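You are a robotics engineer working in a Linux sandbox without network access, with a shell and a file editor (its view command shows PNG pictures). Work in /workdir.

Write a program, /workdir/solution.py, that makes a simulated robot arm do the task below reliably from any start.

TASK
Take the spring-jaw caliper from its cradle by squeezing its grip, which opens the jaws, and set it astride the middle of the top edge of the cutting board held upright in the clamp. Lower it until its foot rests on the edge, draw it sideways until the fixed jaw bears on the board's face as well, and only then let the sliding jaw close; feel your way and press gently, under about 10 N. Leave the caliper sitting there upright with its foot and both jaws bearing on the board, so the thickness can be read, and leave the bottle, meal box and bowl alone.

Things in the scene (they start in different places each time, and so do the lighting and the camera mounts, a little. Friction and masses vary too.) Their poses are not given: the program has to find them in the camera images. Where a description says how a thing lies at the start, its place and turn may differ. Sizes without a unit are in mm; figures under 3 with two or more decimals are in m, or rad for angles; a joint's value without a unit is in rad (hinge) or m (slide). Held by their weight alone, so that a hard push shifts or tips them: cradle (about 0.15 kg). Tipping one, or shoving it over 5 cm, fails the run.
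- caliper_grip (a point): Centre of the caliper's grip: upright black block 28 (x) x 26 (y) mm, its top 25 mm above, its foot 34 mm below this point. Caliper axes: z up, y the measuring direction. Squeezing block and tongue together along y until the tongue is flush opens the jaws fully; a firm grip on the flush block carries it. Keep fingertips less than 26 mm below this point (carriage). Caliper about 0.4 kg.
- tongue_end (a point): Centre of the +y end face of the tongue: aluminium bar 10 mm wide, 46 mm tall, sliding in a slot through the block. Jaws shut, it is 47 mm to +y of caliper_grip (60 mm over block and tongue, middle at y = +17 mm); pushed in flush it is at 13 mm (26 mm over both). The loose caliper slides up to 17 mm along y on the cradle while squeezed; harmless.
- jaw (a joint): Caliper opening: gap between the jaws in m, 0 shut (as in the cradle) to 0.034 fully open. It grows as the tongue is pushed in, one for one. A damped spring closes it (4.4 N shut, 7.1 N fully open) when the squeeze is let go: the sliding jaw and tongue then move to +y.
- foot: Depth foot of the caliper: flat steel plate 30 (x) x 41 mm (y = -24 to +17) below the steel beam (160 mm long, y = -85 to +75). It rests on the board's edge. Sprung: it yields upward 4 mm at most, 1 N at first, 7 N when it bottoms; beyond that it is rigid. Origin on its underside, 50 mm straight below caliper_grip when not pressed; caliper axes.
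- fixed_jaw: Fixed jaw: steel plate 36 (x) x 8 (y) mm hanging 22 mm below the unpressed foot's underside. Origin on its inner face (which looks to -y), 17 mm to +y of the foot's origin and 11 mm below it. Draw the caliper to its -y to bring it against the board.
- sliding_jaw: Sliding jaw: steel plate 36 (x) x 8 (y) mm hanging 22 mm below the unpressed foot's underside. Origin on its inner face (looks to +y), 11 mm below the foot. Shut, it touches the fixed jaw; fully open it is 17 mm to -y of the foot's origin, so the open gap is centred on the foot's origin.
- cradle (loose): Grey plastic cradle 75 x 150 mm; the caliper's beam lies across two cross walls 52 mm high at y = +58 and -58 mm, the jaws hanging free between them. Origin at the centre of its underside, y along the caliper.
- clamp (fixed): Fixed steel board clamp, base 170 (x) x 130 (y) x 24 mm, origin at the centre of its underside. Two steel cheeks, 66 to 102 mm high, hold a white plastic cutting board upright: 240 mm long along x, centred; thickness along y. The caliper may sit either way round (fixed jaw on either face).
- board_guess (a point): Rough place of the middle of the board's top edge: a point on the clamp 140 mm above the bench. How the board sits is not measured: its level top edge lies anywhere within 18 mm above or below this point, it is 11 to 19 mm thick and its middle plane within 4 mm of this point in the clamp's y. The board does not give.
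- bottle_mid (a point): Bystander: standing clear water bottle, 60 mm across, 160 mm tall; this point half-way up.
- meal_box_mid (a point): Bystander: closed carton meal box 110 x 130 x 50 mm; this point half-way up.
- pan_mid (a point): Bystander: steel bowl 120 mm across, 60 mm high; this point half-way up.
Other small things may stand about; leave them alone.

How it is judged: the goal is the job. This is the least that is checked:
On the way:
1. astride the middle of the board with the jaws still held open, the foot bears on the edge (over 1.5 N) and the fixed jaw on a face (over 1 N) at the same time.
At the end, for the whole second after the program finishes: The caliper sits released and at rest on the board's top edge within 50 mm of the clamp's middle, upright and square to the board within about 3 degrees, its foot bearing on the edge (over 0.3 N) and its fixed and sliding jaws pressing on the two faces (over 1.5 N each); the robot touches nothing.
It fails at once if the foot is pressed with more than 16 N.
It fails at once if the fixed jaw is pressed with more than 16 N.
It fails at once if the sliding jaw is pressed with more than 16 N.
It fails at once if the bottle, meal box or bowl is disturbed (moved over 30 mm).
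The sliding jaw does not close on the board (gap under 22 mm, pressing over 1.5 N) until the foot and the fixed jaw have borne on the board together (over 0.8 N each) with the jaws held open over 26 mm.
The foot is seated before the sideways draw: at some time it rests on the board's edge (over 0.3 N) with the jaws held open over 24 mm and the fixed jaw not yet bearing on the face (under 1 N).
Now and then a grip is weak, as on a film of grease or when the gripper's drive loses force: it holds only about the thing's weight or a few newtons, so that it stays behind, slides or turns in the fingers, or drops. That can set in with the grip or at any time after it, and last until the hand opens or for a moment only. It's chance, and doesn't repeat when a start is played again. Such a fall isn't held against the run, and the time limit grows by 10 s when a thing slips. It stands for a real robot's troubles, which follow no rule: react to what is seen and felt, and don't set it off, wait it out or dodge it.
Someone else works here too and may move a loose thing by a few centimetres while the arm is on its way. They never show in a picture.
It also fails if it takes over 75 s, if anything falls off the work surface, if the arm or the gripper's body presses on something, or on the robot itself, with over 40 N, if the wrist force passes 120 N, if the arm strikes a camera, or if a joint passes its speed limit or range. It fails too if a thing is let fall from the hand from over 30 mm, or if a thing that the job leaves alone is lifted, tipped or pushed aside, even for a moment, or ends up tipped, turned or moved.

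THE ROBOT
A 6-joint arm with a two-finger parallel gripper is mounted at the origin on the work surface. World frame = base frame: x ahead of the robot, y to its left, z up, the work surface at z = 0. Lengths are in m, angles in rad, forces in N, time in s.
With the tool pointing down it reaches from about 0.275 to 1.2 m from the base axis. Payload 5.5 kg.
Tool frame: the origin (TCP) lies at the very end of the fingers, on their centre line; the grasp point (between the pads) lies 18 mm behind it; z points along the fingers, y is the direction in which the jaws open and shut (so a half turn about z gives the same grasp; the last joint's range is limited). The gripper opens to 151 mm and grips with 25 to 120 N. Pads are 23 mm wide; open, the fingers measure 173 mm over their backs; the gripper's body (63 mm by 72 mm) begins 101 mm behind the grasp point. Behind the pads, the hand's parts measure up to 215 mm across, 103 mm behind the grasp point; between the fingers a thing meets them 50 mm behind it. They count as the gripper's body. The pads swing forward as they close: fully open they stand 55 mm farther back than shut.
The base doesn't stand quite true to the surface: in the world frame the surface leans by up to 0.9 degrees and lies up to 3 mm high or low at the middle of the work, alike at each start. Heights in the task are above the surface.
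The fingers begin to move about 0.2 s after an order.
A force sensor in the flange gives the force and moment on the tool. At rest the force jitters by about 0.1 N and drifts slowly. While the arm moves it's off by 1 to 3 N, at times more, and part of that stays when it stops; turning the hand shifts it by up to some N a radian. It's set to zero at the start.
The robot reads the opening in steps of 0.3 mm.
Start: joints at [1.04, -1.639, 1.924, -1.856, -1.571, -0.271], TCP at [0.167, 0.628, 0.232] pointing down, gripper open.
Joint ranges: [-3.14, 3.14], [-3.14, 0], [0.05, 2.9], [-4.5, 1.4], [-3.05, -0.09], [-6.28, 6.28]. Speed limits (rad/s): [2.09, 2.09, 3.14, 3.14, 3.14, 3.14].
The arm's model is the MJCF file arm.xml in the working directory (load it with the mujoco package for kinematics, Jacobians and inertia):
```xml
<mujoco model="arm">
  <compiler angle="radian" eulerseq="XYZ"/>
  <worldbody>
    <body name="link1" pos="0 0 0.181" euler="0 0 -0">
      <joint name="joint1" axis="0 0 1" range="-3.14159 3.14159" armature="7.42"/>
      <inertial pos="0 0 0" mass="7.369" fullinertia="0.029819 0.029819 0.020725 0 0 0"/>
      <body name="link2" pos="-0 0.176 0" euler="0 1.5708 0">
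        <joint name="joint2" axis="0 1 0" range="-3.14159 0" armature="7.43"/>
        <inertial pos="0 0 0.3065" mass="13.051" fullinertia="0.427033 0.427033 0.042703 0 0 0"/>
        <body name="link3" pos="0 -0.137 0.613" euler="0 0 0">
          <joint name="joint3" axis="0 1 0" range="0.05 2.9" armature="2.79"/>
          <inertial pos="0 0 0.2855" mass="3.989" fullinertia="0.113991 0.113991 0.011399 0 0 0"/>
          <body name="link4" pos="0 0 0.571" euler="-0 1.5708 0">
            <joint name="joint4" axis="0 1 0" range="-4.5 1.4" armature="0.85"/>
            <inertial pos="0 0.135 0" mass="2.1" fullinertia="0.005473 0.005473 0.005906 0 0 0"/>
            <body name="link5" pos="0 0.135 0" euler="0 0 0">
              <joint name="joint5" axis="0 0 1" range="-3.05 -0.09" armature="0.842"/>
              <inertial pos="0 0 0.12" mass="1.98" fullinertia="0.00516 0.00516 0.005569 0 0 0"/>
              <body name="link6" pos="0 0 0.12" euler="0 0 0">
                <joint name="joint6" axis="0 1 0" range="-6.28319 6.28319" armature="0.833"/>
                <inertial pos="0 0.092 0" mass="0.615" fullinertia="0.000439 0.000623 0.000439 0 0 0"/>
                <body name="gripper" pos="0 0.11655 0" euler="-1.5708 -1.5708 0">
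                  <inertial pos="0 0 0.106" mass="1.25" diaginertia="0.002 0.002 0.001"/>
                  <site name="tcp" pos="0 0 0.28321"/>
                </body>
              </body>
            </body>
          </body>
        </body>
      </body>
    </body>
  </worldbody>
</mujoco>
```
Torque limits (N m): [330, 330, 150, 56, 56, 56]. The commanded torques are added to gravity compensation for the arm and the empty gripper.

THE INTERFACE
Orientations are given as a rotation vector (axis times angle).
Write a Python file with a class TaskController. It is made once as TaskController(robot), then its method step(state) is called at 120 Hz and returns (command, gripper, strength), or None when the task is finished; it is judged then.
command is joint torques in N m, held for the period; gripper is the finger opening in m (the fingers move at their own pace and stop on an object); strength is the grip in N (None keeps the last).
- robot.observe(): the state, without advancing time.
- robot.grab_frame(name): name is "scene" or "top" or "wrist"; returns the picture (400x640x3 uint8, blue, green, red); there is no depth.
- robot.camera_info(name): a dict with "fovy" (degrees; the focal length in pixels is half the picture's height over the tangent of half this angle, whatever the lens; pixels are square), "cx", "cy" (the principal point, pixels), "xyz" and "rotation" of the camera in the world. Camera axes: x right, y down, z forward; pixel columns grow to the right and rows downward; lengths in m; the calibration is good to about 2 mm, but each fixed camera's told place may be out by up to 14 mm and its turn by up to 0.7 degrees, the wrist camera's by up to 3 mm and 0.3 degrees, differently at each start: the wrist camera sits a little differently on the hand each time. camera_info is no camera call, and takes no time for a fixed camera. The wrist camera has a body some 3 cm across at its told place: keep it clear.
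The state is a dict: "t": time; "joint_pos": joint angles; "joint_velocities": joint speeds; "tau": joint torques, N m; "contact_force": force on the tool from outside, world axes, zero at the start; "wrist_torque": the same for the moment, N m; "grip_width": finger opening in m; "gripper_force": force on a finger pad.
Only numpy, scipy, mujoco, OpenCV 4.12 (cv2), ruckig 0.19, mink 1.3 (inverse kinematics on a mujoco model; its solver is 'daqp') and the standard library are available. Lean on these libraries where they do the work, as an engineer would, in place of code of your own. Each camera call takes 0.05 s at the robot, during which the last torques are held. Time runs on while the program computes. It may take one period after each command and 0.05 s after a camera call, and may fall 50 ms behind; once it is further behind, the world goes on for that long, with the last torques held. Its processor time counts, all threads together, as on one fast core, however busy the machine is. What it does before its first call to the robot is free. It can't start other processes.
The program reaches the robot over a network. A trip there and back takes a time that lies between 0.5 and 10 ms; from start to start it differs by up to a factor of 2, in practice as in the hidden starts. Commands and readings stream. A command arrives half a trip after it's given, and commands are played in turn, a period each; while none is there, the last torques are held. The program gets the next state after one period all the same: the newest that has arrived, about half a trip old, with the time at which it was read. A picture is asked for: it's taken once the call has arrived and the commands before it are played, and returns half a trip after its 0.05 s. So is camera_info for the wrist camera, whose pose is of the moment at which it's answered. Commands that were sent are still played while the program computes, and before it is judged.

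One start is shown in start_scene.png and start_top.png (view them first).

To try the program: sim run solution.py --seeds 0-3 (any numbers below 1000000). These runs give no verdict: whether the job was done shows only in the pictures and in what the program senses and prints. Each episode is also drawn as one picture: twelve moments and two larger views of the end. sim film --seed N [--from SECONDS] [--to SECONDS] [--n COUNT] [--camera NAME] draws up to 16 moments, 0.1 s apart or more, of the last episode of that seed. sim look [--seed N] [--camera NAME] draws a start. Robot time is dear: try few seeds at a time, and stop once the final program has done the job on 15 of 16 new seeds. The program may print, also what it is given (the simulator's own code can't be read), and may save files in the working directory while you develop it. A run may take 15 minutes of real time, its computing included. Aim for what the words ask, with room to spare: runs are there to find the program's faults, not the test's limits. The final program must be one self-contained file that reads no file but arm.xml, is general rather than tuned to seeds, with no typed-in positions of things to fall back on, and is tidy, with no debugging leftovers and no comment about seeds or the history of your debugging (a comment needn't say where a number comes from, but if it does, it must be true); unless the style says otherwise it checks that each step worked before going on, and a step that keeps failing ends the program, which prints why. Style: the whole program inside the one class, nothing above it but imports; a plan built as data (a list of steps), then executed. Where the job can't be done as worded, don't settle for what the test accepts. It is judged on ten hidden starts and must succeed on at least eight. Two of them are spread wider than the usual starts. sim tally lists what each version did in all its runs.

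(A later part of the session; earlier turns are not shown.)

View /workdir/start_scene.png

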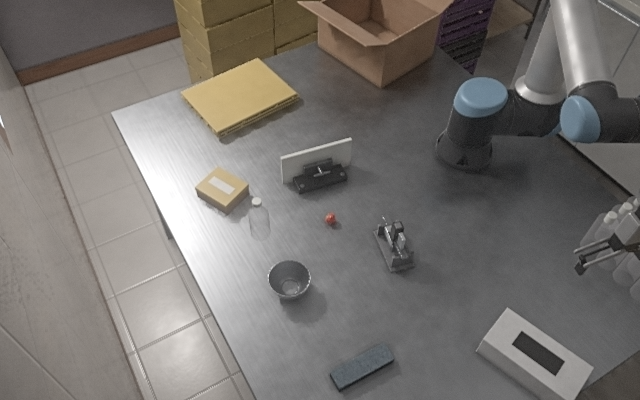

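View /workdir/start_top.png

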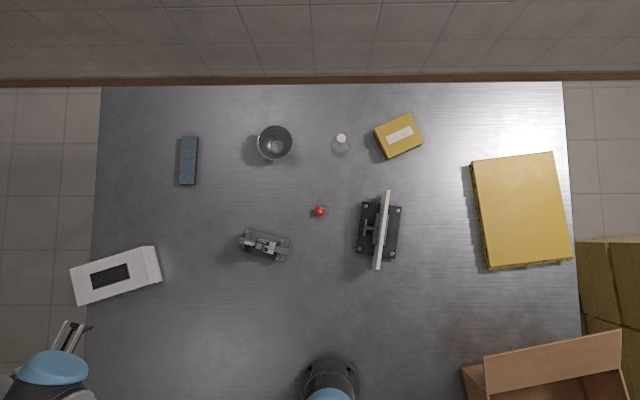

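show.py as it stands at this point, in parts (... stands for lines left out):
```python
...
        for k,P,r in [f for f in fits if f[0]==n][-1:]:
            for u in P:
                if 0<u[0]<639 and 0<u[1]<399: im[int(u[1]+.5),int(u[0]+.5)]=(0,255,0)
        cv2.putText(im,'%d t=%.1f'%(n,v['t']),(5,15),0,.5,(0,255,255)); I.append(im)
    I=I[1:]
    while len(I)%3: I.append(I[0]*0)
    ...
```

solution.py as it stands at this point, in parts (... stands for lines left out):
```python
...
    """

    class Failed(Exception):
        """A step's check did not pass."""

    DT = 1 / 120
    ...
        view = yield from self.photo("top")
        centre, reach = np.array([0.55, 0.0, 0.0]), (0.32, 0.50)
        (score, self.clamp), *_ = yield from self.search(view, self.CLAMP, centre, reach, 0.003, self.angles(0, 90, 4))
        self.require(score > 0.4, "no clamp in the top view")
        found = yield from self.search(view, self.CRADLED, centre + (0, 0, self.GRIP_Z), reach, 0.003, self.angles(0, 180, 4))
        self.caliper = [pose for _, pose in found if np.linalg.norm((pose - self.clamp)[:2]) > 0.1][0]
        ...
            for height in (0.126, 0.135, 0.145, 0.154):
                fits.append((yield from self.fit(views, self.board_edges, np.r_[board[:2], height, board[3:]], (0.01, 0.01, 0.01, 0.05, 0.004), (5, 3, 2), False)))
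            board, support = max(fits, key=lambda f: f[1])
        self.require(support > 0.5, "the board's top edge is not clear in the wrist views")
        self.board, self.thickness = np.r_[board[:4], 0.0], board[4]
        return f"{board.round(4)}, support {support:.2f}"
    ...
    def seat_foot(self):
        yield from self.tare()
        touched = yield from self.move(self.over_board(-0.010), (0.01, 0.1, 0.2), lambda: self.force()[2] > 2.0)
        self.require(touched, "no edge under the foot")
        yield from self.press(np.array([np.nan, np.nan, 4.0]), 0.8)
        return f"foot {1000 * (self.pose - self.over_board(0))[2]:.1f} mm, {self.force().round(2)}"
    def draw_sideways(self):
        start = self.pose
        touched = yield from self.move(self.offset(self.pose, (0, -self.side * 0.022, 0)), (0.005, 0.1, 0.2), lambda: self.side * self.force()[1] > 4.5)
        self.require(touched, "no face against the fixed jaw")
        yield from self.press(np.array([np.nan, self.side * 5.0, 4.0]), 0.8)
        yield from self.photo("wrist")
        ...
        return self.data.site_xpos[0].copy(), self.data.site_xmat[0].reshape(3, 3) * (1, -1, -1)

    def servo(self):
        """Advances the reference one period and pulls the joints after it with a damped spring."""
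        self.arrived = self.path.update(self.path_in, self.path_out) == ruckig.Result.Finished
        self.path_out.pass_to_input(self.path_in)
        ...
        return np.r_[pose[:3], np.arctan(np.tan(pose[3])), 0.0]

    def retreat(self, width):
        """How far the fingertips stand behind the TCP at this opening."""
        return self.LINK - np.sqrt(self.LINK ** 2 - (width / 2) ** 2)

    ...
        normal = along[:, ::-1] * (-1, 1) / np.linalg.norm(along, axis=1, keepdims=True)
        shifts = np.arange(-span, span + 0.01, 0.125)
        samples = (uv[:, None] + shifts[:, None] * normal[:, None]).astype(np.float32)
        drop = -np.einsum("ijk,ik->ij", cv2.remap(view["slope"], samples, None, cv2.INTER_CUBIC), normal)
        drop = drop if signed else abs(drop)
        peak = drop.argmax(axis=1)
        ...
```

```bash
cd /workdir; cp solution.py v1.py; mkdir -p old; mv d/run_* old/; cat > solution.py <<'E'
import itertools

import cv2
import mink
import mujoco
import numpy as np
import ruckig
from scipy.optimize import least_squares
from scipy.spatial.transform import Rotation


class TaskController:
    """Takes the spring-jaw caliper from its cradle and sets it astride the cutting board.

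    Each step of the plan is a generator that yields once per control period.
    Poses are 4x4 frames. The hand's frame sits at the TCP, with z back along the fingers
    and x towards the wrist camera; the caliper's sits at its grip point; the board's at
    the middle of its top edge.
    """

    class Failed(Exception):
        """A step's check did not pass."""

    ATTEMPTS = 3                    # per step
    LAST_RETRY = 54.0               # s; a later retry could not finish in time

    # Arm
    DT = 1 / 120
    OMEGA = 25.0                    # servo bandwidth, rad/s
    VISCOUS = 0.6                   # joint friction per unit of armature, 1/s
    JOINT_SPEEDS = (2.09, 2.09, 3.14, 3.14, 3.14, 3.14)
    INNER_REACH = 0.30
    TRAVEL_Z, LOOK_Z, SEARCH_Z = 0.27, 0.20, 0.36
    # Motion limits: m/s, m/s^2, rad/s
    FAST, MEDIUM, SLOW = (0.40, 1.2, 1.2), (0.15, 0.6, 0.8), (0.06, 0.5, 0.5)
    FEEL, DRAW, FOLLOW = (0.012, 0.2, 0.2), (0.005, 0.1, 0.2), (0.10, 2.0, 0.5)

    # Hand
    WIDE, OPEN = 0.151, 0.085
    FIRM, HARD = 55.0, 120.0        # grip, N
    LINK = 0.080                    # radius on which the pads swing
    CAMERA_Y = 0.007                # the wrist camera sits this far off the fingers' middle
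    HAND_BALLS = [(0, y, z, r) for y in (-0.052, 0.052) for z, r in ((0.02, 0.014), (0.05, 0.016), (0.08, 0.022), (0.11, 0.028))] \
        + [(0, 0, z, 0.045) for z in (0.15, 0.20, 0.25)] + [(0.082, 0, 0.223, 0.025)]

    # Caliper
    FLUSH, STROKE = 0.026, 0.034    # width of the squeezed grip; travel of the jaw
    FOOT_DROP = 0.050               # foot below the grip point
    CRADLED_Z = 0.094               # grip point above the bench
    FOOT_FORCE, JAW_FORCE = 4.0, 5.0
    # Ways it can rest on the bench after a fall: grip height, pitch, roll
    FALLEN = [(0.0185, np.pi / 2, 0.0), (0.0185, -np.pi / 2, 0.0), (0.066, 0.0, 0.31), (0.075, 0.0, -0.54)]
    HOVER, CLOSE = 0.062, 0.028     # foot above the board's edge

    # Faces whose edges are looked for, as level rectangles in mm:
    # (z, x0, x1, y0, y1, +1 bright / -1 dark, sides used: x X y Y for x0 x1 y0 y1, points per side)
    CLAMP = [(24, -85, 85, -65, 65, -1, "yY", 10), (24, -85, 85, -65, -30, -1, "xX", 3),
             (24, -85, 85, 30, 65, -1, "xX", 3), (140, -110, 110, -8, 8, 1, "yY", 12)]
    CRADLE = [(-88, -37.5, 37.5, -75, 75, -1, "xX", 8), (-88, -37.5, 37.5, -75, 75, -1, "yY", 4),
              (-34, -9, 9, -85, -42, 1, "xX", 5), (-34, -9, 9, 48, 75, 1, "xX", 3),
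              (-30, -18, 18, -40, -19, 1, "xX", 2), (18, -4.5, 4.5, 22, 47, 1, "xX", 3),
              (18, -4.5, 4.5, 22, 47, 1, "y", 1), (25, -14, 14, -13, 13, -1, "y", 3)]
    HELD = [(25, -9, 9, -9, 9, 1, "xXyY", 8), (-34, -9, 9, 25, 75, 1, "xX", 12),
            (-34, -6, 6, -85, 75, 1, "yY", 4), (-30, -18, 18, -74, -53, 1, "xXyY", 5)]
    # Lying with the caliper's -x up, so that its z runs along x here
    SIDE = [(14, -30, 25, -13, 13, -1, "y", 10), (14, -30, 25, -13, 13, -1, "X", 6),
            (4.5, -27, 18, 22, 47, 1, "yY", 9), (4.5, -27, 18, 22, 47, 1, "X", 5),
            (18.5, -53, -33, -40, 8, 1, "x", 9), (18.5, -53, -33, -18, 14, 1, "X", 7),
            (18.5, -53, -30, -40, 17, 1, "y", 4), (9, -42, -34, -85, -48, 1, "xX", 6),
            (9, -42, -34, 30, 75, 1, "x", 6), (18, -72, -54, 9, 25, 1, "yY", 3)]

    def __init__(self, robot):
        self.robot = robot
        self.model = mujoco.MjModel.from_xml_path("arm.xml")
        self.data = mujoco.MjData(self.model)
        self.ik = mink.Configuration(self.model)
        self.ik_task = mink.FrameTask("tcp", "site", position_cost=1.0, orientation_cost=0.5)
        speeds = {f"joint{i + 1}": 0.85 * speed for i, speed in enumerate(self.JOINT_SPEEDS)}
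        self.ik_limits = [mink.ConfigurationLimit(self.model), mink.VelocityLimit(self.model, speeds)]
        self.path = ruckig.Ruckig(6, self.DT)
        self.path_in, self.path_out = ruckig.InputParameter(6), ruckig.OutputParameter(6)

        self.state = robot.observe()
        self.q, self.qd = np.array(self.state["joint_pos"]), np.zeros(6)
        self.ik.update(self.q)
        self.hand = self.measured_hand()            # where the hand is being steered
        self.path_in.current_position = [*self.hand[:3, 3], *self.euler(self.hand)]
        self.aim(self.hand, self.FAST)
        self.opening, self.strength, self.coasting = self.WIDE, self.FIRM, False
        self.effort = np.zeros(6)                   # smoothed feedback torques
        self.load = np.zeros(3)                     # outside force that those torques balance
        self.wrist = np.zeros(3)                    # smoothed flange sensor
        self.load_zero, self.wrist_zero = np.zeros(3), np.zeros(3)

        self.clamp = self.board = self.thickness = self.cradle = None
        self.caliper = None                         # where it was last seen at rest
        self.gap = 0.0                              # its jaw opening there
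        self.held = None                            # its frame in the hand's
        self.gripped = None                         # the same when the fingers closed
        self.skew = 0.0                             # the wrist camera's sideways error
        self.holding = self.jolted = False

        # (step, what to do if its check fails, where to take the plan up again)
        self.plan = [
            (self.survey, [], self.survey),
            (self.measure_board, [], self.measure_board),
            (self.locate_caliper, [self.hunt_caliper], self.locate_caliper),
            (self.approach_caliper, [self.let_go], self.locate_caliper),
            (self.squeeze, [self.let_go], self.locate_caliper),
            (self.lift, [self.put_back, self.let_go], self.locate_caliper),
            (self.carry, [self.put_back, self.let_go], self.locate_caliper),
            (self.seat_foot, [self.rise_from_board], self.carry),
            (self.draw_sideways, [self.rise_from_board], self.carry),
            (self.release, [self.let_go], self.locate_caliper),
            (self.inspect, [], self.locate_caliper),
        ]
        self.program = self.execute()

    # ------------------------------------------------------------------ execution

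    def step(self, state):
        self.state = state
        self.wrist += 0.25 * (state["contact_force"] - self.wrist)
        if self.holding and state["gripper_force"] < 0.75 * self.FIRM:
            self.strength, self.jolted = self.HARD, True
        try:
            next(self.program)
        except StopIteration:
            return None
        return self.servo(), self.opening, self.strength

    def execute(self):
        steps = [step for step, _, _ in self.plan]
        failures = [0] * len(steps)
        index = 0
        while index < len(steps):
            step, remedies, resume = self.plan[index]
            if (yield from self.attempt(step)):
                index += 1
                continue
            failures[index] += 1
            retry = failures[index] < self.ATTEMPTS and self.state["t"] < self.LAST_RETRY
            for remedy in remedies:
                retry = retry and (yield from self.attempt(remedy))
            if not retry:
                print(f"Giving up: {step.__name__} failed {failures[index]} time(s) and cannot be put right.")
                return
            index = steps.index(resume)
        print("Done: the caliper sits on the board.")

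    def attempt(self, step):
        try:
            passed, note = True, (yield from step()) or "ok"
        except self.Failed as reason:
            passed, note = False, f"FAILED, {reason}"
        print(f"{self.state['t']:5.1f} s  {step.__name__}: {note}")
        return passed

    def require(self, condition, reason):
        if not condition:
            raise self.Failed(reason)

    # ------------------------------------------------------------------ steps

    def survey(self):
        """Rough places of the clamp and the cradle, from the top camera."""
        view = yield from self.photo("top")
        middle, reach = (0.55, 0.0), (0.32, 0.50)
        found = yield from self.search(view, self.outline(self.CLAMP), self.frame(*middle), reach, 0.003, 90, 4)
        score, self.clamp = found[0]
        self.require(score > 0.4, "no clamp in the top view")
        found = yield from self.search(view, self.outline(self.CRADLE), self.frame(*middle, self.CRADLED_Z), reach, 0.003, 180, 4)
        self.caliper = self.cradle = next(pose for _, pose in found if self.apart(pose, self.clamp) > 0.12)
        return f"clamp {self.describe(self.clamp)}, cradle {self.describe(self.cradle)}"

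    def measure_board(self):
        """Place, height and thickness of the top edge, from one view along its plane and one from aside."""
        yield from self.travel(self.viewpoint(self.clamp, 0.0, 0.0, self.TRAVEL_Z), self.TRAVEL_Z)
        view = yield from self.photo("wrist")
        (_, self.clamp), *_ = yield from self.search(view, self.outline(self.CLAMP), self.clamp, (0.05, 0.05), 0.0015, 8, 1)
        guess = np.r_[self.clamp[:2, 3], 0.140, self.euler(self.clamp)[0], 0.015]
        guess, _ = yield from self.fit([view], self.board_edges, guess, (0.02, 0.02, 0.003, 0.1, 0.004), (6, 4, 3), signed=False)
        views = []
        for aside in (0.0, 0.07):
            yield from self.move(self.viewpoint(self.frame(*guess[:4]), 0.0, aside, self.TRAVEL_Z), self.FAST)
            views.append((yield from self.photo("wrist")))
        fits = []
        for guess[2] in np.linspace(0.118, 0.162, 6):
            fits.append((yield from self.fit(views, self.board_edges, guess.copy(), (0.02, 0.02, 0.02, 0.1, 0.008), (5, 3, 2), signed=False)))
        board, support = max(fits, key=lambda fit: fit[1])
        self.require(support > 0.6 and 0.009 < board[4] < 0.021 and 0.110 < board[2] < 0.170, "the board's top edge is not clear")
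        self.board, self.thickness = self.frame(*board[:4]), board[4]
        return f"{self.describe(self.board)}, {1000 * self.thickness:.1f} mm thick, {support:.0%} of its edges seen"

    def locate_caliper(self):
        """Full pose of the resting caliper, from two wrist views."""
        self.opening = self.OPEN
        height = max(self.LOOK_Z, self.caliper[2, 3] + 0.09)
        yield from self.travel(self.viewpoint(self.caliper, -0.06, 0.0, height), max(height, self.TRAVEL_Z))
        first = yield from self.photo("wrist")
        model = self.caliper_model()
        (score, pose), *_ = yield from self.search(first, model, self.caliper, (0.06, 0.06), 0.0012, 180, 3)
        self.require(score > 0.45, "the caliper is not where it was expected")
        pose, _ = yield from self.refine([first], model, pose, (0.02, 0.02, 0.02, 0.1, 0.02, 0.02), (4, 3, 2))
        self.caliper = pose
        yield from self.move(self.viewpoint(pose, 0.01, 0.0, height), self.FAST)
        second = yield from self.photo("wrist")
        pose, support = yield from self.refine([first, second], model, pose, (0.02, 0.02, 0.02, 0.1, 0.05, 0.05), (5, 3, 2, 2))
        self.require(support > 0.45, "the two views of the caliper do not agree")
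        self.caliper = pose
        return f"{self.describe(pose)}, {support:.0%} of its edges seen"

    def approach_caliper(self):
        """Brings the open fingers round block and tongue, looking again in case they have been moved."""
        self.held = self.choose_grasp()
        above = self.frame(z=0.055)
        yield from self.travel(self.open_grasp() @ above, self.hand[2, 3])
        yield from self.resight_caliper(0.05, 21)
        yield from self.move(self.open_grasp() @ above, self.MEDIUM)
        self.load_zero, self.wrist_zero = np.zeros(3), self.wrist.copy()
        blocked = yield from self.move(self.open_grasp(), self.SLOW, lambda: np.linalg.norm(self.wrist - self.wrist_zero) > 6)
        self.require(not blocked, "the fingers met something on the way down")
        moved = yield from self.resight_caliper(0.03, 6)
        self.require(moved < 0.005, "the caliper has been moved")

    def squeeze(self):
        """Pushes the tongue in while the block stays where it is, then grips."""
        self.strength = self.FIRM
        yield from self.work_fingers(self.FLUSH - 0.007, 0.035, self.FLUSH + self.STROKE - self.gap)
        self.opening = 0.0
        self.require(self.is_flush(), f"the fingers stopped at {1000 * self.state['grip_width']:.0f} mm")
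        if not self.is_lying():
            view = yield from self.photo_in_hand()
            self.held, support = yield from self.refine([view], self.outline(self.HELD), self.held, (0.005, 0.005, 2e-4, 0.005, 0.05, 0.005), (8, 4, 2))
            self.require(support > 0.35, "the caliper is not seen between the fingers")
            self.skew = self.held[1, 3]
        self.gripped, self.holding, self.jolted = self.held, True, False
        return f"in hand {self.describe(self.held)}"

    def lift(self):
        """Lifts a little first, so that a weak grip shows while the caliper can still be put back."""
        yield from self.move(self.frame(z=0.015) @ self.hand, self.MEDIUM)
        yield from self.check_hold(0.004, 5)
        return f"weight {-self.load[2]:.1f} N"

    def carry(self):
        goal = self.over_board(self.HOVER)
        if self.apart(self.hand, goal) > 0.05:
            lost = yield from self.travel(goal, goal[2, 3], lambda: not self.is_flush())
            self.require(not lost, "the caliper has dropped")
        else:
            yield from self.move(goal, self.MEDIUM)
        slide = yield from self.check_hold(0.030, 25)
        return f"slid {1000 * slide:.1f} mm in the fingers"

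    def seat_foot(self):
        """Lowers the open jaws astride the board until the foot bears on its edge."""
        yield from self.tare()
        yield from self.move(self.over_board(self.HOVER - 0.005), self.MEDIUM)
        touched = yield from self.move(self.over_board(self.CLOSE), self.SLOW, lambda: self.feels(2, 2.5))
        touched = touched or (yield from self.move(self.over_board(-0.014), self.FEEL, lambda: self.feels(2, 2.0)))
        self.require(touched, "no edge under the foot")
        self.require(self.is_flush(), "the caliper has dropped")
        yield from self.press(0.0, self.FOOT_FORCE)
        if not self.is_lying():
            yield from self.track_held()
        seat = self.on_board(self.hand @ self.held)
        height, pitch = seat[2, 3] - self.FOOT_DROP, np.degrees(self.euler(seat)[1])
        self.require(abs(height) < 0.011, f"stopped {1000 * height:.0f} mm above the edge")
        self.require(abs(pitch) < 4, f"the caliper has turned {pitch:.0f} degrees in the fingers")
        return f"foot at {1000 * height:.1f} mm, pressing {self.force()[2]:.1f} N"

    def draw_sideways(self):
        """Draws the caliper to its -y until the fixed jaw bears on the face."""
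        start, slack = self.hand, (self.STROKE - self.thickness) / 2
        goal = start @ self.held @ self.frame(y=-slack - 0.010) @ np.linalg.inv(self.held)
        touched = yield from self.move(goal, self.DRAW, lambda: self.feels(1, self.JAW_FORCE - 0.5))
        self.require(touched, "no face against the fixed jaw")
        yield from self.press(self.JAW_FORCE, self.FOOT_FORCE)
        drawn, (_, jaw, foot) = self.apart(start, self.hand), self.force()
        self.require(drawn > slack - 0.004, "the caliper stuck short of the face")
        self.require(self.is_flush() and 3.5 < jaw < 8 and 2.5 < foot < 7, f"jaw {jaw:.1f} N and foot {foot:.1f} N do not hold")
        return f"drawn {1000 * drawn:.1f} mm, jaw {jaw:.1f} N, foot {foot:.1f} N"

    def release(self):
        """Lets the tongue out slowly while the other finger keeps the block upright."""
        self.holding, self.gap = False, self.thickness
        self.caliper = self.hand @ self.held
        closed = self.FLUSH + self.STROKE - self.gap
        yield from self.work_fingers(closed + 0.008, 0.018, closed)
        self.require(self.state["gripper_force"] < 2, "the caliper still leans on a finger")
        yield from self.let_go()

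    def inspect(self):
        yield from self.locate_caliper()
        seat = self.on_board(self.caliper)
        x, y, z = seat[:3, 3] - (0, (self.thickness - self.STROKE) / 2, self.FOOT_DROP - 0.002)
        angles = np.degrees(self.euler(seat))
        report = f"off the ideal seat by {np.round(1000 * np.r_[x, y, z], 1)} mm, {angles.round(1)} degrees"
        self.require(abs(x) < 0.03 and abs(y) < 0.003 and abs(z) < 0.008 and max(abs(angles)) < 3, report)
        return report

    # ------------------------------------------------------------------ remedies

    def let_go(self):
        self.holding, self.opening = False, self.OPEN
        yield from self.wait(0.3 + (self.OPEN - self.state["grip_width"]) / 0.13)
        yield from self.move(self.hand @ self.frame(z=0.06), self.MEDIUM)

    def rise_from_board(self):
        yield from self.move(self.frame(z=self.HOVER) @ self.hand, self.SLOW)

    def put_back(self):
        """Sets a slipping caliper down where it came from."""
        if self.state["grip_width"] < self.FLUSH / 2:
            self.caliper = self.caliper.copy()
            self.caliper[:2, 3] = self.hand[:2, 3]
            return "nothing left in the hand"
        rest = self.caliper @ np.linalg.inv(self.held)
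        if self.apart(self.hand, rest) > 0.04:
            yield from self.travel(self.frame(z=0.04) @ rest, self.hand[2, 3])
        self.load_zero, self.wrist_zero = np.zeros(3), self.wrist.copy()
        yield from self.move(self.frame(z=-0.008) @ rest, self.FEEL, lambda: self.load[2] > 0.5 or self.wrist[2] - self.wrist_zero[2] > 7)
        self.holding = False
        yield from self.work_fingers(self.FLUSH + self.STROKE + 0.004, 0.035, self.FLUSH + self.STROKE - self.gap)

    def hunt_caliper(self):
        """Looks from high up for the caliper in each way it can rest."""
        self.opening = self.WIDE
        rests = [(self.CRADLED_Z, 0.0, 0.0, 0.0), (self.board[2, 3] + self.FOOT_DROP, 0.0, 0.0, self.thickness)]
        rests += [(*rest, 0.0) for rest in self.FALLEN]
        for place in (self.caliper, self.cradle, self.board):
            x, y = place[:2, 3]
            yield from self.travel(self.viewpoint(self.frame(x, y), 0.04, 0.0, self.SEARCH_Z), self.SEARCH_Z)
            view = yield from self.photo("wrist")
            found = []
            for z, pitch, roll, self.gap in rests:
                self.caliper = self.frame(x, y, z, 0.0, pitch, roll)
                (score, pose), *_ = yield from self.search(view, self.caliper_model(), self.caliper, (0.18, 0.22), 0.002, 180, 4)
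                found.append((score, pose, self.gap))
            score, self.caliper, self.gap = max(found, key=lambda entry: entry[0])
            if score > 0.45:
                return f"{self.describe(self.caliper)}, match {score:.2f}"
        raise self.Failed("the caliper is nowhere to be seen")

    # ------------------------------------------------------------------ grasping

    def is_lying(self):
        return self.caliper[2, 2] < 0.5

    def is_flush(self):
        return abs(self.state["grip_width"] - self.FLUSH) < 0.005

    def retreat(self, width):
        """How far the fingertips stand behind the TCP at this opening."""
        return self.LINK - np.sqrt(self.LINK ** 2 - (width / 2) ** 2)

    def choose_grasp(self):
        """The caliper's frame in the hand. One lying on its side is taken aslant, so that it can be stood up."""
        def grasp(half_turn, slant, depth):
            return self.frame(0, self.skew, depth + self.retreat(self.FLUSH), half_turn, slant)

        if not self.is_lying():
            held = grasp(np.pi * (self.caliper[0, 0] < 0), 0.0, 0.019)
            options = [held]
            if self.caliper[2, 3] > self.CRADLED_Z - 0.014:
                return held
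        else:
            up = np.sign(self.caliper[2, 0])
            options = [grasp(np.pi * (up < 0), -up * np.radians(slant), 0.007) for slant in (50, 62, 40)]
        for self.held in options:
            if all(self.has_room(self.open_grasp() @ self.frame(z=z)) for z in (0.0, 0.055)):
                return self.held
        raise self.Failed("no room for the hand where the caliper lies")

    def open_grasp(self):
        """The open hand's frame with its pads either side of block and tongue."""
        middle = self.frame(y=(self.STROKE - self.gap) / 2)
        swing = self.frame(z=self.retreat(self.FLUSH) - self.retreat(self.OPEN))
        return self.caliper @ middle @ np.linalg.inv(self.held) @ swing

    def has_room(self, hand):
        """Whether the hand, low over the bench, misses clamp and cradle and stays short of what stands beyond them."""
        balls = np.array(self.HAND_BALLS)
        centres, radii = self.transform(hand, balls[:, :3]), balls[:, 3]
        boxes = [(self.board, (0.120, 0.010, self.board[2, 3])), (self.board, (0.060, 0.025, 0.102)),
                 (self.board, (0.085, 0.065, 0.024)), (self.cradle, (0.038, 0.075, 0.062))]
        for pose, size in boxes:
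            local = np.c_[abs(self.transform(np.linalg.inv(pose), centres)[:, :2]), centres[:, 2]]
            if np.any(np.linalg.norm(np.maximum(local - size, 0), axis=1) < radii):
                return False
        low = centres[:, 2] - radii < 0.165
        beyond = centres[:, 0] + radii > max(self.board[0, 3], self.cradle[0, 3]) + 0.12
        wrist = self.transform(hand, np.array([0, 0, 0.40]))
        return not np.any(low & beyond) and np.hypot(*wrist[:2]) > self.INNER_REACH - 0.02

    def work_fingers(self, goal, speed, span):
        """Ramps the opening. The hand makes up for the pads' swing and, at openings
        under `span`, shifts so that the finger on the block's side stays put."""
        start, first = self.hand, self.state["grip_width"]
        side, squeezed = np.sign(self.held[1, 1]), self.FLUSH - 0.0015
        ramp = np.linspace(first, goal, int(abs(goal - first) / speed / self.DT) + 2)
        for self.opening in np.r_[ramp, np.full(int(0.35 / self.DT), goal)]:
            width = self.state["grip_width"]
            shift = (np.clip(width, squeezed, span) - np.clip(first, squeezed, span)) / 2
            self.aim(start @ self.frame(0, side * shift, self.retreat(first) - self.retreat(width)), self.FOLLOW)
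            yield

    def resight_caliper(self, reach, degrees):
        """Corrects the resting caliper's place from where the hand is; returns how far it had moved."""
        view = yield from self.photo("wrist")
        model, before = self.caliper_model(), self.caliper
        (_, pose), *_ = yield from self.search(view, model, before, (reach, reach), 0.001, degrees, 3)
        pose, support = yield from self.refine([view], model, pose, (0.01, 0.01, 2e-4, 0.1, 1e-3, 1e-3), (4, 3, 2))
        self.require(support > 0.3, "the caliper is not under the hand")
        self.caliper = pose
        return self.apart(pose, before)

    def check_hold(self, most_slide, most_degrees):
        """Checks by weight and by sight that the caliper still hangs in the fingers; returns its slide."""
        if self.is_lying():
            yield from self.wait(0.25)
            self.require(not self.jolted, "the grip gave way")
        elif self.is_flush():
            yield from self.track_held()
        self.require(self.is_flush(), "the caliper has dropped")
        slip = np.linalg.inv(self.gripped) @ self.held
        slide, turn = np.linalg.norm(slip[:3, 3]), np.degrees(self.euler(slip)[1])
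        self.require(slide < most_slide and abs(turn) < most_degrees, f"it slid {1000 * slide:.0f} mm and turned {turn:.0f} degrees")
        self.require(self.load[2] < -2.0, "its weight is not on the hand")
        return slide

    def track_held(self):
        """Updates the caliper's frame in the hand if the picture shows that it has slid or turned."""
        view = yield from self.photo_in_hand()
        model, spread = self.outline(self.HELD), (0.004, 0.002, 0.01, 0.005, 0.1, 0.005)
        stayed = yield from self.refine([view], model, self.held, spread, (3, 2))
        shifts = np.array(list(itertools.product(np.arange(-0.008, 0.009, 0.002), [0], np.arange(-0.040, 0.007, 0.0015))))
        trials = []
        for pitch in np.radians(np.arange(-30, 31, 2.5)):
            pose = self.nudge(self.gripped, (0, 0, 0, 0, pitch, 0))
            points, tangents = self.place(model, pose)
            scores = self.match(view, points + shifts[:, None], tangents)
            trials.append((scores.max(), self.frame(*shifts[scores.argmax()]) @ pose))
            yield
        slid = yield from self.refine([view], model, max(trials, key=lambda trial: trial[0])[1], spread, (4, 3, 2))
        pose, support = slid if slid[1] > stayed[1] + 0.08 else stayed
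        self.require(support > 0.35, "the caliper is not seen between the fingers")
        before, after = (self.project(view, self.transform(frame, model[0])) for frame in (self.held, pose))
        if np.linalg.norm(after - before, axis=1).mean() > 1.5:
            self.held = pose

    # ------------------------------------------------------------------ board and contact

    def over_board(self, foot_height):
        """The hand's frame that holds the caliper upright across the edge, wrist camera away from the base."""
        options = [self.board @ self.frame(z=foot_height + self.FOOT_DROP, yaw=yaw) @ np.linalg.inv(self.held) for yaw in (0, np.pi)]
        return max(options, key=lambda hand: hand[:2, 0] @ self.board[:2, 0])

    def on_board(self, caliper):
        """A caliper frame as seen from the board, whichever way round it sits."""
        return np.linalg.inv(self.board @ self.frame(yaw=np.pi * (caliper[:3, 1] @ self.board[:3, 1] < 0))) @ caliper

    def tare(self):
        readings = []
        for _ in range(20):
            readings.append((self.load.copy(), self.wrist.copy()))
            yield
        self.load_zero, self.wrist_zero = np.mean(readings, axis=0)

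    def force(self):
        """Contact force in the held caliper's axes. The servo's load does not drift as the flange sensor does."""
        return (self.load - self.load_zero) @ (self.hand @ self.held)[:3, :3]

    def feels(self, axis, limit):
        """Whether the force along a caliper axis has passed the limit; the quicker flange sensor catches hard contacts."""
        sudden = (self.wrist - self.wrist_zero) @ (self.hand @ self.held)[:3, axis]
        return self.force()[axis] > limit or sudden > limit + 3.5

    def press(self, jaw, foot):
        """Settles the foot's force, and the fixed jaw's unless that is zero."""
        gain = np.array([0.0, 0.0008 if jaw else 0.0, 0.002])
        for _ in range(int(0.7 / self.DT)):
            velocity = np.clip(gain * (self.force() - (0, jaw, foot)), -0.005, 0.005)
            self.glide((self.hand @ self.held)[:3, :3] @ velocity)
            yield
        yield from self.halt()

    # ------------------------------------------------------------------ motion

    def measured_hand(self):
        self.data.qpos[:] = self.state["joint_pos"]
        mujoco.mj_kinematics(self.model, self.data)
        hand = self.frame(*self.data.site_xpos[0])
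        hand[:3, :3] = self.data.site_xmat[0].reshape(3, 3) * (1, -1, -1)
        return hand

    def servo(self):
        """Advances the reference one period and pulls the joints after it with a damped spring."""
        self.arrived = self.path.update(self.path_in, self.path_out) == ruckig.Result.Finished
        self.path_out.pass_to_input(self.path_in)
        self.hand = self.frame(*self.path_out.new_position)
        self.ik_task.set_target(mink.SE3.from_matrix(self.hand * (1, -1, -1, 1)))
        qd = mink.solve_ik(self.ik, [self.ik_task], self.DT, "daqp", damping=1e-6, limits=self.ik_limits)
        self.ik.integrate_inplace(qd, self.DT)
        pull = (self.OMEGA ** 2 * (self.q - self.state["joint_pos"])
                + 1.7 * self.OMEGA * (self.qd - self.state["joint_velocities"]))
        qdd = np.clip((qd - self.qd) / self.DT, -15, 15)
        self.q, self.qd = self.ik.q, qd

        model, data = self.model, self.data
        data.qpos[:], data.qvel[:] = self.q, 0
        mujoco.mj_forward(model, data)
        gravity, feedback, jacobian = data.qfrc_bias.copy(), np.zeros(6), np.zeros((6, 6))
        mujoco.mj_mulM(model, data, feedback, pull)
        mujoco.mj_jacSite(model, data, jacobian[:3], jacobian[3:], 0)
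        data.qvel[:], data.qacc[:] = qd, qdd
        mujoco.mj_inverse(model, data)
        forward = data.qfrc_inverse - gravity + self.VISCOUS * model.dof_armature * qd

        self.effort += 0.1 * (feedback - self.effort)
        self.load += 0.2 * (-np.linalg.solve(jacobian.T, self.effort)[:3] - self.load)
        return self.effort.copy() if self.coasting else forward + feedback

    def aim(self, hand, limits):
        speed, acceleration, spin = limits
        yaw, pitch, roll = self.euler(hand)
        turns = [turn for turn in yaw + 2 * np.pi * np.array([-1, 0, 1]) if abs(turn) < 4]
        yaw = min(turns, key=lambda turn: abs(turn - self.path_in.current_position[3]))
        self.path_in.control_interface = ruckig.ControlInterface.Position
        self.path_in.synchronization = ruckig.Synchronization.Phase
        self.path_in.target_position, self.path_in.target_velocity = [*hand[:3, 3], yaw, pitch, roll], [0.0] * 6
        self.path_in.max_velocity = [speed] * 3 + [spin] * 3
        self.path_in.max_acceleration = [acceleration] * 3 + [3 * spin] * 3
        self.path_in.max_jerk = [10 * acceleration] * 3 + [30 * spin] * 3
        self.arrived = False

    def glide(self, velocity):
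        self.path_in.control_interface = ruckig.ControlInterface.Velocity
        self.path_in.synchronization = ruckig.Synchronization.No
        self.path_in.target_velocity = [*velocity, 0.0, 0.0, 0.0]
        self.path_in.max_acceleration, self.path_in.max_jerk = [1.5] * 3 + [4.0] * 3, [40.0] * 6
        self.arrived = False

    def halt(self):
        self.glide(np.zeros(3))
        while not self.arrived:
            yield

    def move(self, hand, limits, until=lambda: False):
        """Moves straight to the frame; stops short and returns True once `until` holds."""
        self.aim(hand, limits)
        while not self.arrived:
            yield
            if until():
                yield from self.halt()
                return True
        return False

    def travel(self, goal, height, until=lambda: False):
        """Goes up, across with the fingers pointing down, and down, keeping away from the base."""
        here, there = self.hand[:2, 3], goal[:2, 3]
        yaws = self.euler(self.hand)[0], self.euler(goal)[0]
        route = []
        if self.apart(self.hand, goal) > 0.10 or min(self.hand[2, 2], goal[2, 2]) < 0.99:
            route.append(self.frame(*here, max(height, self.hand[2, 3]), yaws[0]))
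            share = -here @ (there - here) / (np.sum((there - here) ** 2) + 1e-9)
            nearest = here + share * (there - here)
            if 0.1 < share < 0.9 and np.linalg.norm(nearest) < self.INNER_REACH + 0.05:
                route.append(self.frame(*nearest * (self.INNER_REACH + 0.1) / np.linalg.norm(nearest), height, np.mean(yaws)))
            route.append(self.frame(*there, height, yaws[1]))
        for hand in route + [goal]:
            if (yield from self.move(hand, self.FAST, until)):
                return True
        return False

    def viewpoint(self, pose, ahead, aside, height):
        """A frame for the hand, square to the pose, fingers down and wrist camera on the far side."""
        yaw = np.arctan(-pose[0, 1] / (pose[1, 1] or 1e-9))
        hand = self.frame(*pose[:2, 3], height, yaw) @ self.frame(ahead, aside - self.CAMERA_Y)
        hand[:2, 3] *= max(1.0, self.INNER_REACH / np.linalg.norm(hand[:2, 3]))
        return hand

    def wait(self, seconds):
        for _ in range(round(seconds / self.DT)):
            yield

    # ------------------------------------------------------------------ geometry

    @staticmethod
    def frame(x=0.0, y=0.0, z=0.0, yaw=0.0, pitch=0.0, roll=0.0):
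        frame = np.eye(4)
        frame[:3, :3], frame[:3, 3] = Rotation.from_euler("ZYX", (yaw, pitch, roll)).as_matrix(), (x, y, z)
        return frame

    @staticmethod
    def euler(frame):
        return Rotation.from_matrix(frame[:3, :3]).as_euler("ZYX")

    @staticmethod
    def transform(frame, points):
        return points @ frame[:3, :3].T + frame[:3, 3]

    @staticmethod
    def apart(first, second):
        return np.linalg.norm((first - second)[:2, 3])

    def nudge(self, pose, change):
        """The pose shifted, and turned about its own origin, along the outer axes."""
        nudged = self.frame(*(pose[:3, 3] + change[:3]), *change[3:])
        nudged[:3, :3] = nudged[:3, :3] @ pose[:3, :3]
        return nudged

    def describe(self, pose):
        heading, tilt = np.degrees([np.arctan2(-pose[0, 1], pose[1, 1]), np.arccos(min(pose[2, 2], 1.0))])
        return f"at {np.round(1000 * pose[:3, 3], 1)} mm, heading {heading:.1f}, tilt {tilt:.1f}"

    # ------------------------------------------------------------------ edge models

    @staticmethod
    def outline(faces):
        """An edge model: points on the faces' edges, and tangents with the brighter side on their left."""
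        rows = []
        for z, x0, x1, y0, y1, shade, sides, count in faces:
            for u in 0.05 + 0.9 * (np.arange(count) + 0.5) / count:
                x, y = x0 + u * (x1 - x0), y0 + u * (y1 - y0)
                edges = {"x": (x0, y, z, 0, -shade, 0), "X": (x1, y, z, 0, shade, 0),
                         "y": (x, y0, z, shade, 0, 0), "Y": (x, y1, z, -shade, 0, 0)}
                rows += [edges[side] for side in sides]
        rows = np.array(rows, float)
        return rows[:, :3] / 1000, rows[:, 3:]

    def place(self, model, pose):
        return self.transform(pose, model[0]), model[1] @ pose[:3, :3].T

    def caliper_model(self):
        """The edges that show from above, the way the caliper rests."""
        if self.is_lying():
            points, tangents = self.place(self.outline(self.SIDE), self.frame(pitch=-np.pi / 2))
            mirrored = points * (-1, 1, 1), tangents * (1, -1, -1)
            return mirrored if self.caliper[2, 0] > 0 else (points, tangents)
        gap = 1000 * self.gap
        return self.outline([(25, -9, 9, -9, 9, 1, "xXyY", 7), (18, -4.5, 4.5, max(22 - gap, 14), 47 - gap, 1, "xX", 6),
                             (-34, -9, 9, -85, -42 - gap, 1, "xX", 12), (-34, -9, 9, 50 - gap, 75, 1, "xX", 7),
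                             (-34, -9, 9, -85, 75, 1, "yY", 5), (-30, -18, 18, -40 - gap, -19 - gap, 1, "xXy", 5)])

    def board_edges(self, board):
        """The top edge's outline for (x, y, z, yaw, thickness)."""
        half = 500 * board[4]
        faces = [(0, -120, 120, -half, half, 1, "yY", 30), (0, -120, 120, -half, half, 1, "xX", 5)]
        return self.place(self.outline(faces), self.frame(*board[:4]))

    # ------------------------------------------------------------------ vision

    def photo(self, name):
        """A picture at rest. The torque that is held during the call is a smoothed one."""
        yield from self.wait(0.12)
        self.coasting = True
        yield
        self.coasting = False
        picture, info = self.robot.grab_frame(name), self.robot.camera_info(name)
        yield
        return self.digest(picture, info)

    def photo_in_hand(self):
        view = yield from self.photo("wrist")
        return dict(view, camera=np.linalg.inv(self.measured_hand()) @ view["camera"])

    def digest(self, picture, info):
        grey = cv2.cvtColor(picture, cv2.COLOR_BGR2GRAY).astype(np.float32)
        focal = grey.shape[0] / 2 / np.tan(np.radians(info["fovy"] / 2))
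        camera = self.frame(*info["xyz"])
        camera[:3, :3] = Rotation.from_rotvec(info["rotation"]).as_matrix()
        return {"log": np.log(grey + 10), "slope": cv2.merge(self.gradient(grey)), "camera": camera,
                "K": np.array([[focal, 0, info["cx"]], [0, focal, info["cy"]], [0, 0, 1]])}

    @staticmethod
    def gradient(image):
        smooth = cv2.GaussianBlur(image, (0, 0), 0.8)
        return [cv2.Sobel(smooth, cv2.CV_32F, *order, scale=1 / 8) for order in ((1, 0), (0, 1))]

    @staticmethod
    def project(view, points):
        pixels = (points - view["camera"][:3, 3]) @ (view["camera"][:3, :3] @ view["K"].T)
        return pixels[..., :2] / pixels[..., 2:]

    def project_edges(self, view, points, tangents):
        """Pixels of the edge points, and unit normals towards the darker side."""
        pixels = self.project(view, points)
        along = self.project(view, points + 0.001 * tangents) - pixels
        return pixels, along[..., ::-1] * (-1, 1) / np.linalg.norm(along, axis=-1, keepdims=True)

    def match(self, view, points, tangents):
        """How well each of several placements of an edge model fits the picture."""
        pixels, normals = self.project_edges(view, points, tangents)
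        slope = cv2.remap(view["slope"], pixels.astype(np.float32), None, cv2.INTER_LINEAR)
        return (-(slope * normals).sum(axis=-1) / (np.linalg.norm(slope, axis=-1) + 3)).mean(axis=-1)

    def search(self, view, model, around, reach, cell, degrees, degree_step):
        """Slides and turns an edge model over the bench about a pose; returns the three best (score, pose)."""
        points, tangents = (part @ around[:3, :3].T for part in model)
        normals, levels = np.cross(tangents, (0, 0, 1)), np.round(points[:, 2] / 0.002) * 0.002
        half = np.ceil(np.array(reach) / cell).astype(int)
        pad = int(np.hypot(points[:, 0], points[:, 1]).max() / cell) + 2
        nx, ny = 2 * half + 1
        slopes = {}
        for level in np.unique(levels):
            corner = around[:3, 3] + np.r_[-(half + pad) * cell, level] - view["camera"][:3, 3]
            warp = view["K"] @ view["camera"][:3, :3].T @ np.column_stack([(cell, 0, 0), (0, cell, 0), corner])
            gx, gy = self.gradient(cv2.warpPerspective(view["log"], warp, (nx + 2 * pad, ny + 2 * pad), borderMode=cv2.BORDER_REPLICATE,
                                                       flags=cv2.INTER_LINEAR | cv2.WARP_INVERSE_MAP))
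            size = cv2.magnitude(gx, gy) + 0.04
            slopes[level] = gx / size, gy / size
            yield
        best, best_turn = np.full((ny, nx), -1, np.float32), np.zeros((ny, nx), np.float32)
        for count, turn in enumerate(np.radians(np.arange(-degrees, degrees + 0.1, degree_step))):
            turned = self.frame(yaw=turn)
            cells = np.rint(self.transform(turned, points)[:, :2] / cell).astype(int) + pad
            score = np.zeros((ny, nx), np.float32)
            for (i, j), level, normal in zip(cells, levels, self.transform(turned, normals)):
                for slope, weight in zip(slopes[level], normal):
                    cv2.scaleAdd(slope[j:j + ny, i:i + nx], -weight / len(points), score, score)
            best_turn[score > best] = turn
            np.maximum(best, score, out=best)
            if count % 3 == 2:
                yield
        found = []
        for _ in range(3):
            j, i = np.unravel_index(best.argmax(), best.shape)
            found.append((float(best[j, i]), self.nudge(around, (*(np.array([i, j]) - half) * cell, 0, best_turn[j, i], 0, 0))))
            cv2.circle(best, (int(i), int(j)), int(0.12 / cell), -1, -1)
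        return found

    def trace(self, view, points, tangents, span, signed):
        """The strongest edge within `span` pixels of each point: its pixel, normal and weight."""
        pixels, normals = self.project_edges(view, points, tangents)
        shifts = np.arange(-span, span + 0.01, 0.125)
        samples = (pixels[:, None] + shifts[:, None] * normals[:, None]).astype(np.float32)
        drop = -np.einsum("ijk,ik->ij", cv2.remap(view["slope"], samples, None, cv2.INTER_CUBIC), normals)
        drop = drop if signed else abs(drop)
        peak = drop.argmax(axis=1)
        weights = np.clip((drop.max(axis=1) - 1.0) / 4.0, 0, 1) * (peak > 0) * (peak < len(shifts) - 1)
        return pixels + shifts[peak, None] * normals, normals, weights

    def fit(self, views, edges, guess, spread, spans, signed=True):
        """Fits edges(parameters) to the views, held near the guess by `spread`;
        returns the parameters and the share of edge points found."""
        def misses(parameters):
            points = edges(parameters)[0]
            return np.concatenate([((self.project(view, points) - pixels) * normals).sum(axis=1)
                                   for view, (pixels, normals, _) in zip(views, traced)])

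        def residuals(parameters):
            miss = misses(parameters)
            return np.r_[weights * miss / np.hypot(1, miss / (0.3 * span)), (parameters - guess) / spread]

        value = guess
        for span in spans:
            traced = [self.trace(view, *edges(value), span, signed) for view in views]
            weights = np.concatenate([weight for _, _, weight in traced])
            value = least_squares(residuals, value, method="lm", x_scale=spread, max_nfev=40).x
            yield
        return value, np.mean((weights > 0.2) & (abs(misses(value)) < 1.0))

    def refine(self, views, model, pose, spread, spans):
        """Fits a rigid edge model's pose; `spread` is for x, y, z, yaw, pitch, roll."""
        change, support = yield from self.fit(views, lambda change: self.place(model, self.nudge(pose, change)), np.zeros(6), spread, spans)
        return self.nudge(pose, change), support
E
cat > dev.txt <<'E'


import pickle, time
_Base = TaskController
class TaskController(_Base):
    def __init__(s, robot):
        super().__init__(robot); s._log=[]; s._views=[]; s._fits=[]
    def digest(s, picture, info):
        v = super().digest(picture, info)
        s._views.append(dict(picture=picture, info=info, hand=s.measured_hand(), t=s.state['t'], width=s.state['grip_width'])); v['n']=len(s._views)-1
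        return v
    def fit(s, views, edges, *a, **k):
        r = yield from super().fit(views, edges, *a, **k)
        for v in views:
            if not any(f[0]==v['n'] and f[3]==len(views) and f[2][1]>r[1] for f in s._fits): s._fits.append((v['n'], s.project(v,edges(r[0])[0]), r, len(views)))
        return r
    def dump(s):
        pickle.dump((s._log,s._views,s._fits), open(s._fn,'wb'))
    def step(s, st):
        if not s._log: s._fn='d/run_%.0f_%04d.pkl'%(time.time()*1000,int(abs(st['joint_velocities'][0])*1e9)%10000); print(s._fn)
        t=time.process_time()
        try: r = super().step(st)
        except Exception: s.dump(); raise
        s._log.append(dict(st, pose=np.array(s.path_in.current_position), q=s.q, load=s.load.copy(), wrist=s.wrist.copy(), zero=np.array([s.wrist_zero,s.load_zero*0]), opening=s.opening, cpu=time.process_time()-t))
        if r is None or len(s._log)%2400==0: s.dump()
        return r
E
sed -i "s#cv2.putText(im,'%d t=%.1f'%(n,v\['t'\])#cv2.putText(im,'%d t=%.1f %s'%(n,v['t'],[round(float(f[2][1]),2) for f in fits if f[0]==n][-3:])#" show.py
cat > off.py <<'E'
import importlib,sys,glob,pickle,time,numpy as np,cv2
from scipy.spatial.transform import Rotation
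import solution
np.set_printoptions(precision=2,suppress=True,linewidth=170)
class R:
    def observe(s): return dict(joint_pos=np.array([1.04,-1.639,1.924,-1.856,-1.571,-.271]),joint_velocities=np.zeros(6),t=0)
c=solution.TaskController(R())
def drain(g):
    try:
        while 1: next(g)
    except StopIteration as e: return e.value
def oldview(v):
    w=c.digest(v['picture'],dict(fovy=2*np.degrees(np.arctan(200/v['f'])),cx=v['centre'][0],cy=v['centre'][1],xyz=v['xyz'],rotation=Rotation.from_matrix(v['R']).as_rotvec()))
    H=np.eye(4); H[:3,3],H[:3,:3]=v['hand']; w['hand']=H; w['picture']=v['picture']; return w
E
cat > t3.py <<'E'
from off import *
fs=sorted(glob.glob('old/run_*'))
out=[]
for f in fs[-5:]:
    log,views,fits=pickle.load(open(f,'rb')); v=oldview(views[-1]); x,y=v['hand'][:2,3]; res=[]; t=time.process_time()
    for z,p,r,c.gap in [(.094,0,0,0),(.19,0,0,.015)]+[(*r,0) for r in c.FALLEN]:
        c.caliper=c.frame(x,y,z,0,p,r); m=c.caliper_model()
        F=drain(c.search(v,m,c.caliper,(.18,.22),.002,180,4)); res.append((F[0][0],F[0][1],m))
    s,p,m=max(res,key=lambda a:a[0]); t=time.process_time()-t
    p,sup=drain(c.refine([v],m,p,(0.02, 0.02, 0.02, 0.1, 0.02, 0.02),(4,3,2)))
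    print(np.array([r[0] for r in res]),c.describe(p),sup,t)
    im=v['picture'].copy()
    for u in c.project(v,c.transform(p,m[0])): cv2.circle(im,(int(u[0]+.5),int(u[1]+.5)),0,(0,255,0))
    out.append(im)
out.append(im*0); cv2.imwrite('m.png',np.vstack([np.hstack(out[:3]),np.hstack(out[3:])]))
for f in fs[1:-5]:
    log,views,fits=pickle.load(open(f,'rb')); V=[oldview(v) for v in views]
    c.gap=0; p=[f for f in fits if f[0]==4][-1][2][0]; c.caliper=c.frame(*p[:2],.094,0); m=c.caliper_model()
    F=drain(c.search(V[4],m,c.caliper,(.06,.06),.0012,180,3))
    p,s=drain(c.refine([V[4]],m,F[0][1],(0.02, 0.02, 0.02, 0.1, 0.02, 0.02),(4,3,2)))
    p,s=drain(c.refine(V[4:6],m,p,(0.02, 0.02, 0.02, 0.1, 0.05, 0.05),(5,3,2,2)))
    o='%.2f %.2f z%.1f %s'%(F[0][0],s,p[2,3]*1e3,np.degrees(c.euler(p))[1:])
    if len(V)>8:
        H=[dict(v,camera=np.linalg.inv(v['hand'])@v['camera']) for v in V[7:11]]
        c.held,s=drain(c.refine([H[0]],c.outline(c.HELD),c.frame(z=.02),(0.005, 0.005, 2e-4, 0.005, 0.05, 0.005), (8, 4, 2))); c.gripped=c.held
        o+=' | %.2f %s %s'%(s,c.held[:3,3]*1e3,np.degrees(c.euler(c.held)))
        for h in H[1:]:
            def ph():
                return h; yield
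            c.photo_in_hand=ph; t=time.process_time(); drain(c.track_held()); o+=' %s'%((c.held-c.gripped)[[0,2],3]*1e3)
        o+=' %.2fs'%(time.process_time()-t)
    print(o)
E
python t3.py
```

View /workdir/m.png

```text
[0.41 0.56 0.34 0.33 0.35 0.34] at [572.4 113.9 199.9] mm, heading -111.5, tilt 0.2 0.47572815533980584 1.0538545150000003
[0.31 0.34 0.36 0.4  0.32 0.3 ] at [ 410.3 -115.8   20. ] mm, heading 122.2, tilt 89.7 0.5180722891566265 1.011406198
[0.29 0.4  0.43 0.76 0.31 0.26] at [445.4   3.   11.7] mm, heading -19.7, tilt 90.4 0.8072289156626506 1.016305251
[0.31 0.31 0.67 0.42 0.31 0.32] at [561.6 -75.4  15.4] mm, heading -49.3, tilt 90.1 0.891566265060241 0.9893120410000007
[0.41 0.39 0.57 0.38 0.41 0.33] at [ 550.4 -108.1   17.1] mm, heading -42.5, tilt 89.7 0.5542168674698795 0.9928295220000001
0.59 0.72 z87.9 [-0.13  0.8 ] | 0.63 [ 0.1  -0.33 19.99] [ 0.09 -0.2   0.09] [0. 0.] [0. 0.] [0. 0.] 0.11s
0.64 0.83 z96.5 [0.25 1.  ] | 0.64 [-0.03  1.72 19.99] [ 0.14 -0.31  0.17] [0. 0.] [0. 0.] [0. 0.] 0.08s
0.74 0.90 z95.6 [0.4  0.75] | 0.73 [ 0.07 -0.58 20.02] [0.07 0.1  0.01] [0. 0.] [0. 0.] [0. 0.] 0.09s
0.67 0.76 z91.8 [-0.14  1.11] | 0.74 [-0.02  0.33 19.98] [ 0.03 -0.41  0.12] [0. 0.] [0. 0.] [0. 0.] 0.09s
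0.62 0.73 z94.9 [-0.4   0.14] | 0.73 [ 0.14  0.24 19.98] [-0.01 -0.28  0.08] [0. 0.] [0. 0.] [0. 0.] 0.09s
0.67 0.87 z94.4 [0.23 0.15] | 0.74 [-0.03 -1.28 20.02] [0.06 0.08 0.02] [0. 0.] [0. 0.] [0. 0.] 0.08s
0.64 0.75 z94.1 [0.17 0.98] | 0.64 [ 0.2  -1.12 20.  ] [ 0.07 -0.2   0.16] [0. 0.] [0. 0.] [0. 0.] 0.08s
0.69 0.86 z95.5 [0.09 0.27] | 0.75 [ 0.02 -1.62 19.98] [ 0.04  0.03 -0.01] [0. 0.] [0. 0.] [0. 0.] 0.08s
0.68 0.88 z88.2 [0.02 0.76] | 0.82 [ 0.09  1.57 20.  ] [0.01 0.   0.08] [0. 0.] [-2.16 -5.37] [-2.16 -5.37] 0.09s
0.63 0.78 z89.1 [0.26 0.81]
0.74 0.83 z95.7 [-0.01  0.43] | 0.68 [ 0.15 -0.2  20.01] [0.1  0.36 0.19] [0. 0.] [0. 0.] [0. 0.] 0.09s
0.74 0.82 z98.0 [0.15 0.04] | 0.71 [-0.08 -2.13 19.99] [ 0.09  0.09 -0.04] [0. 0.] [0. 0.] [0. 0.] 0.10s
0.66 0.77 z96.1 [-0.45  1.14] | 0.69 [ 0.24 -1.2  19.97] [-0.17 -0.11 -0.03] [0. 0.] [-1.23 -6.3 ] [-1.23 -6.3 ] 0.09s
```

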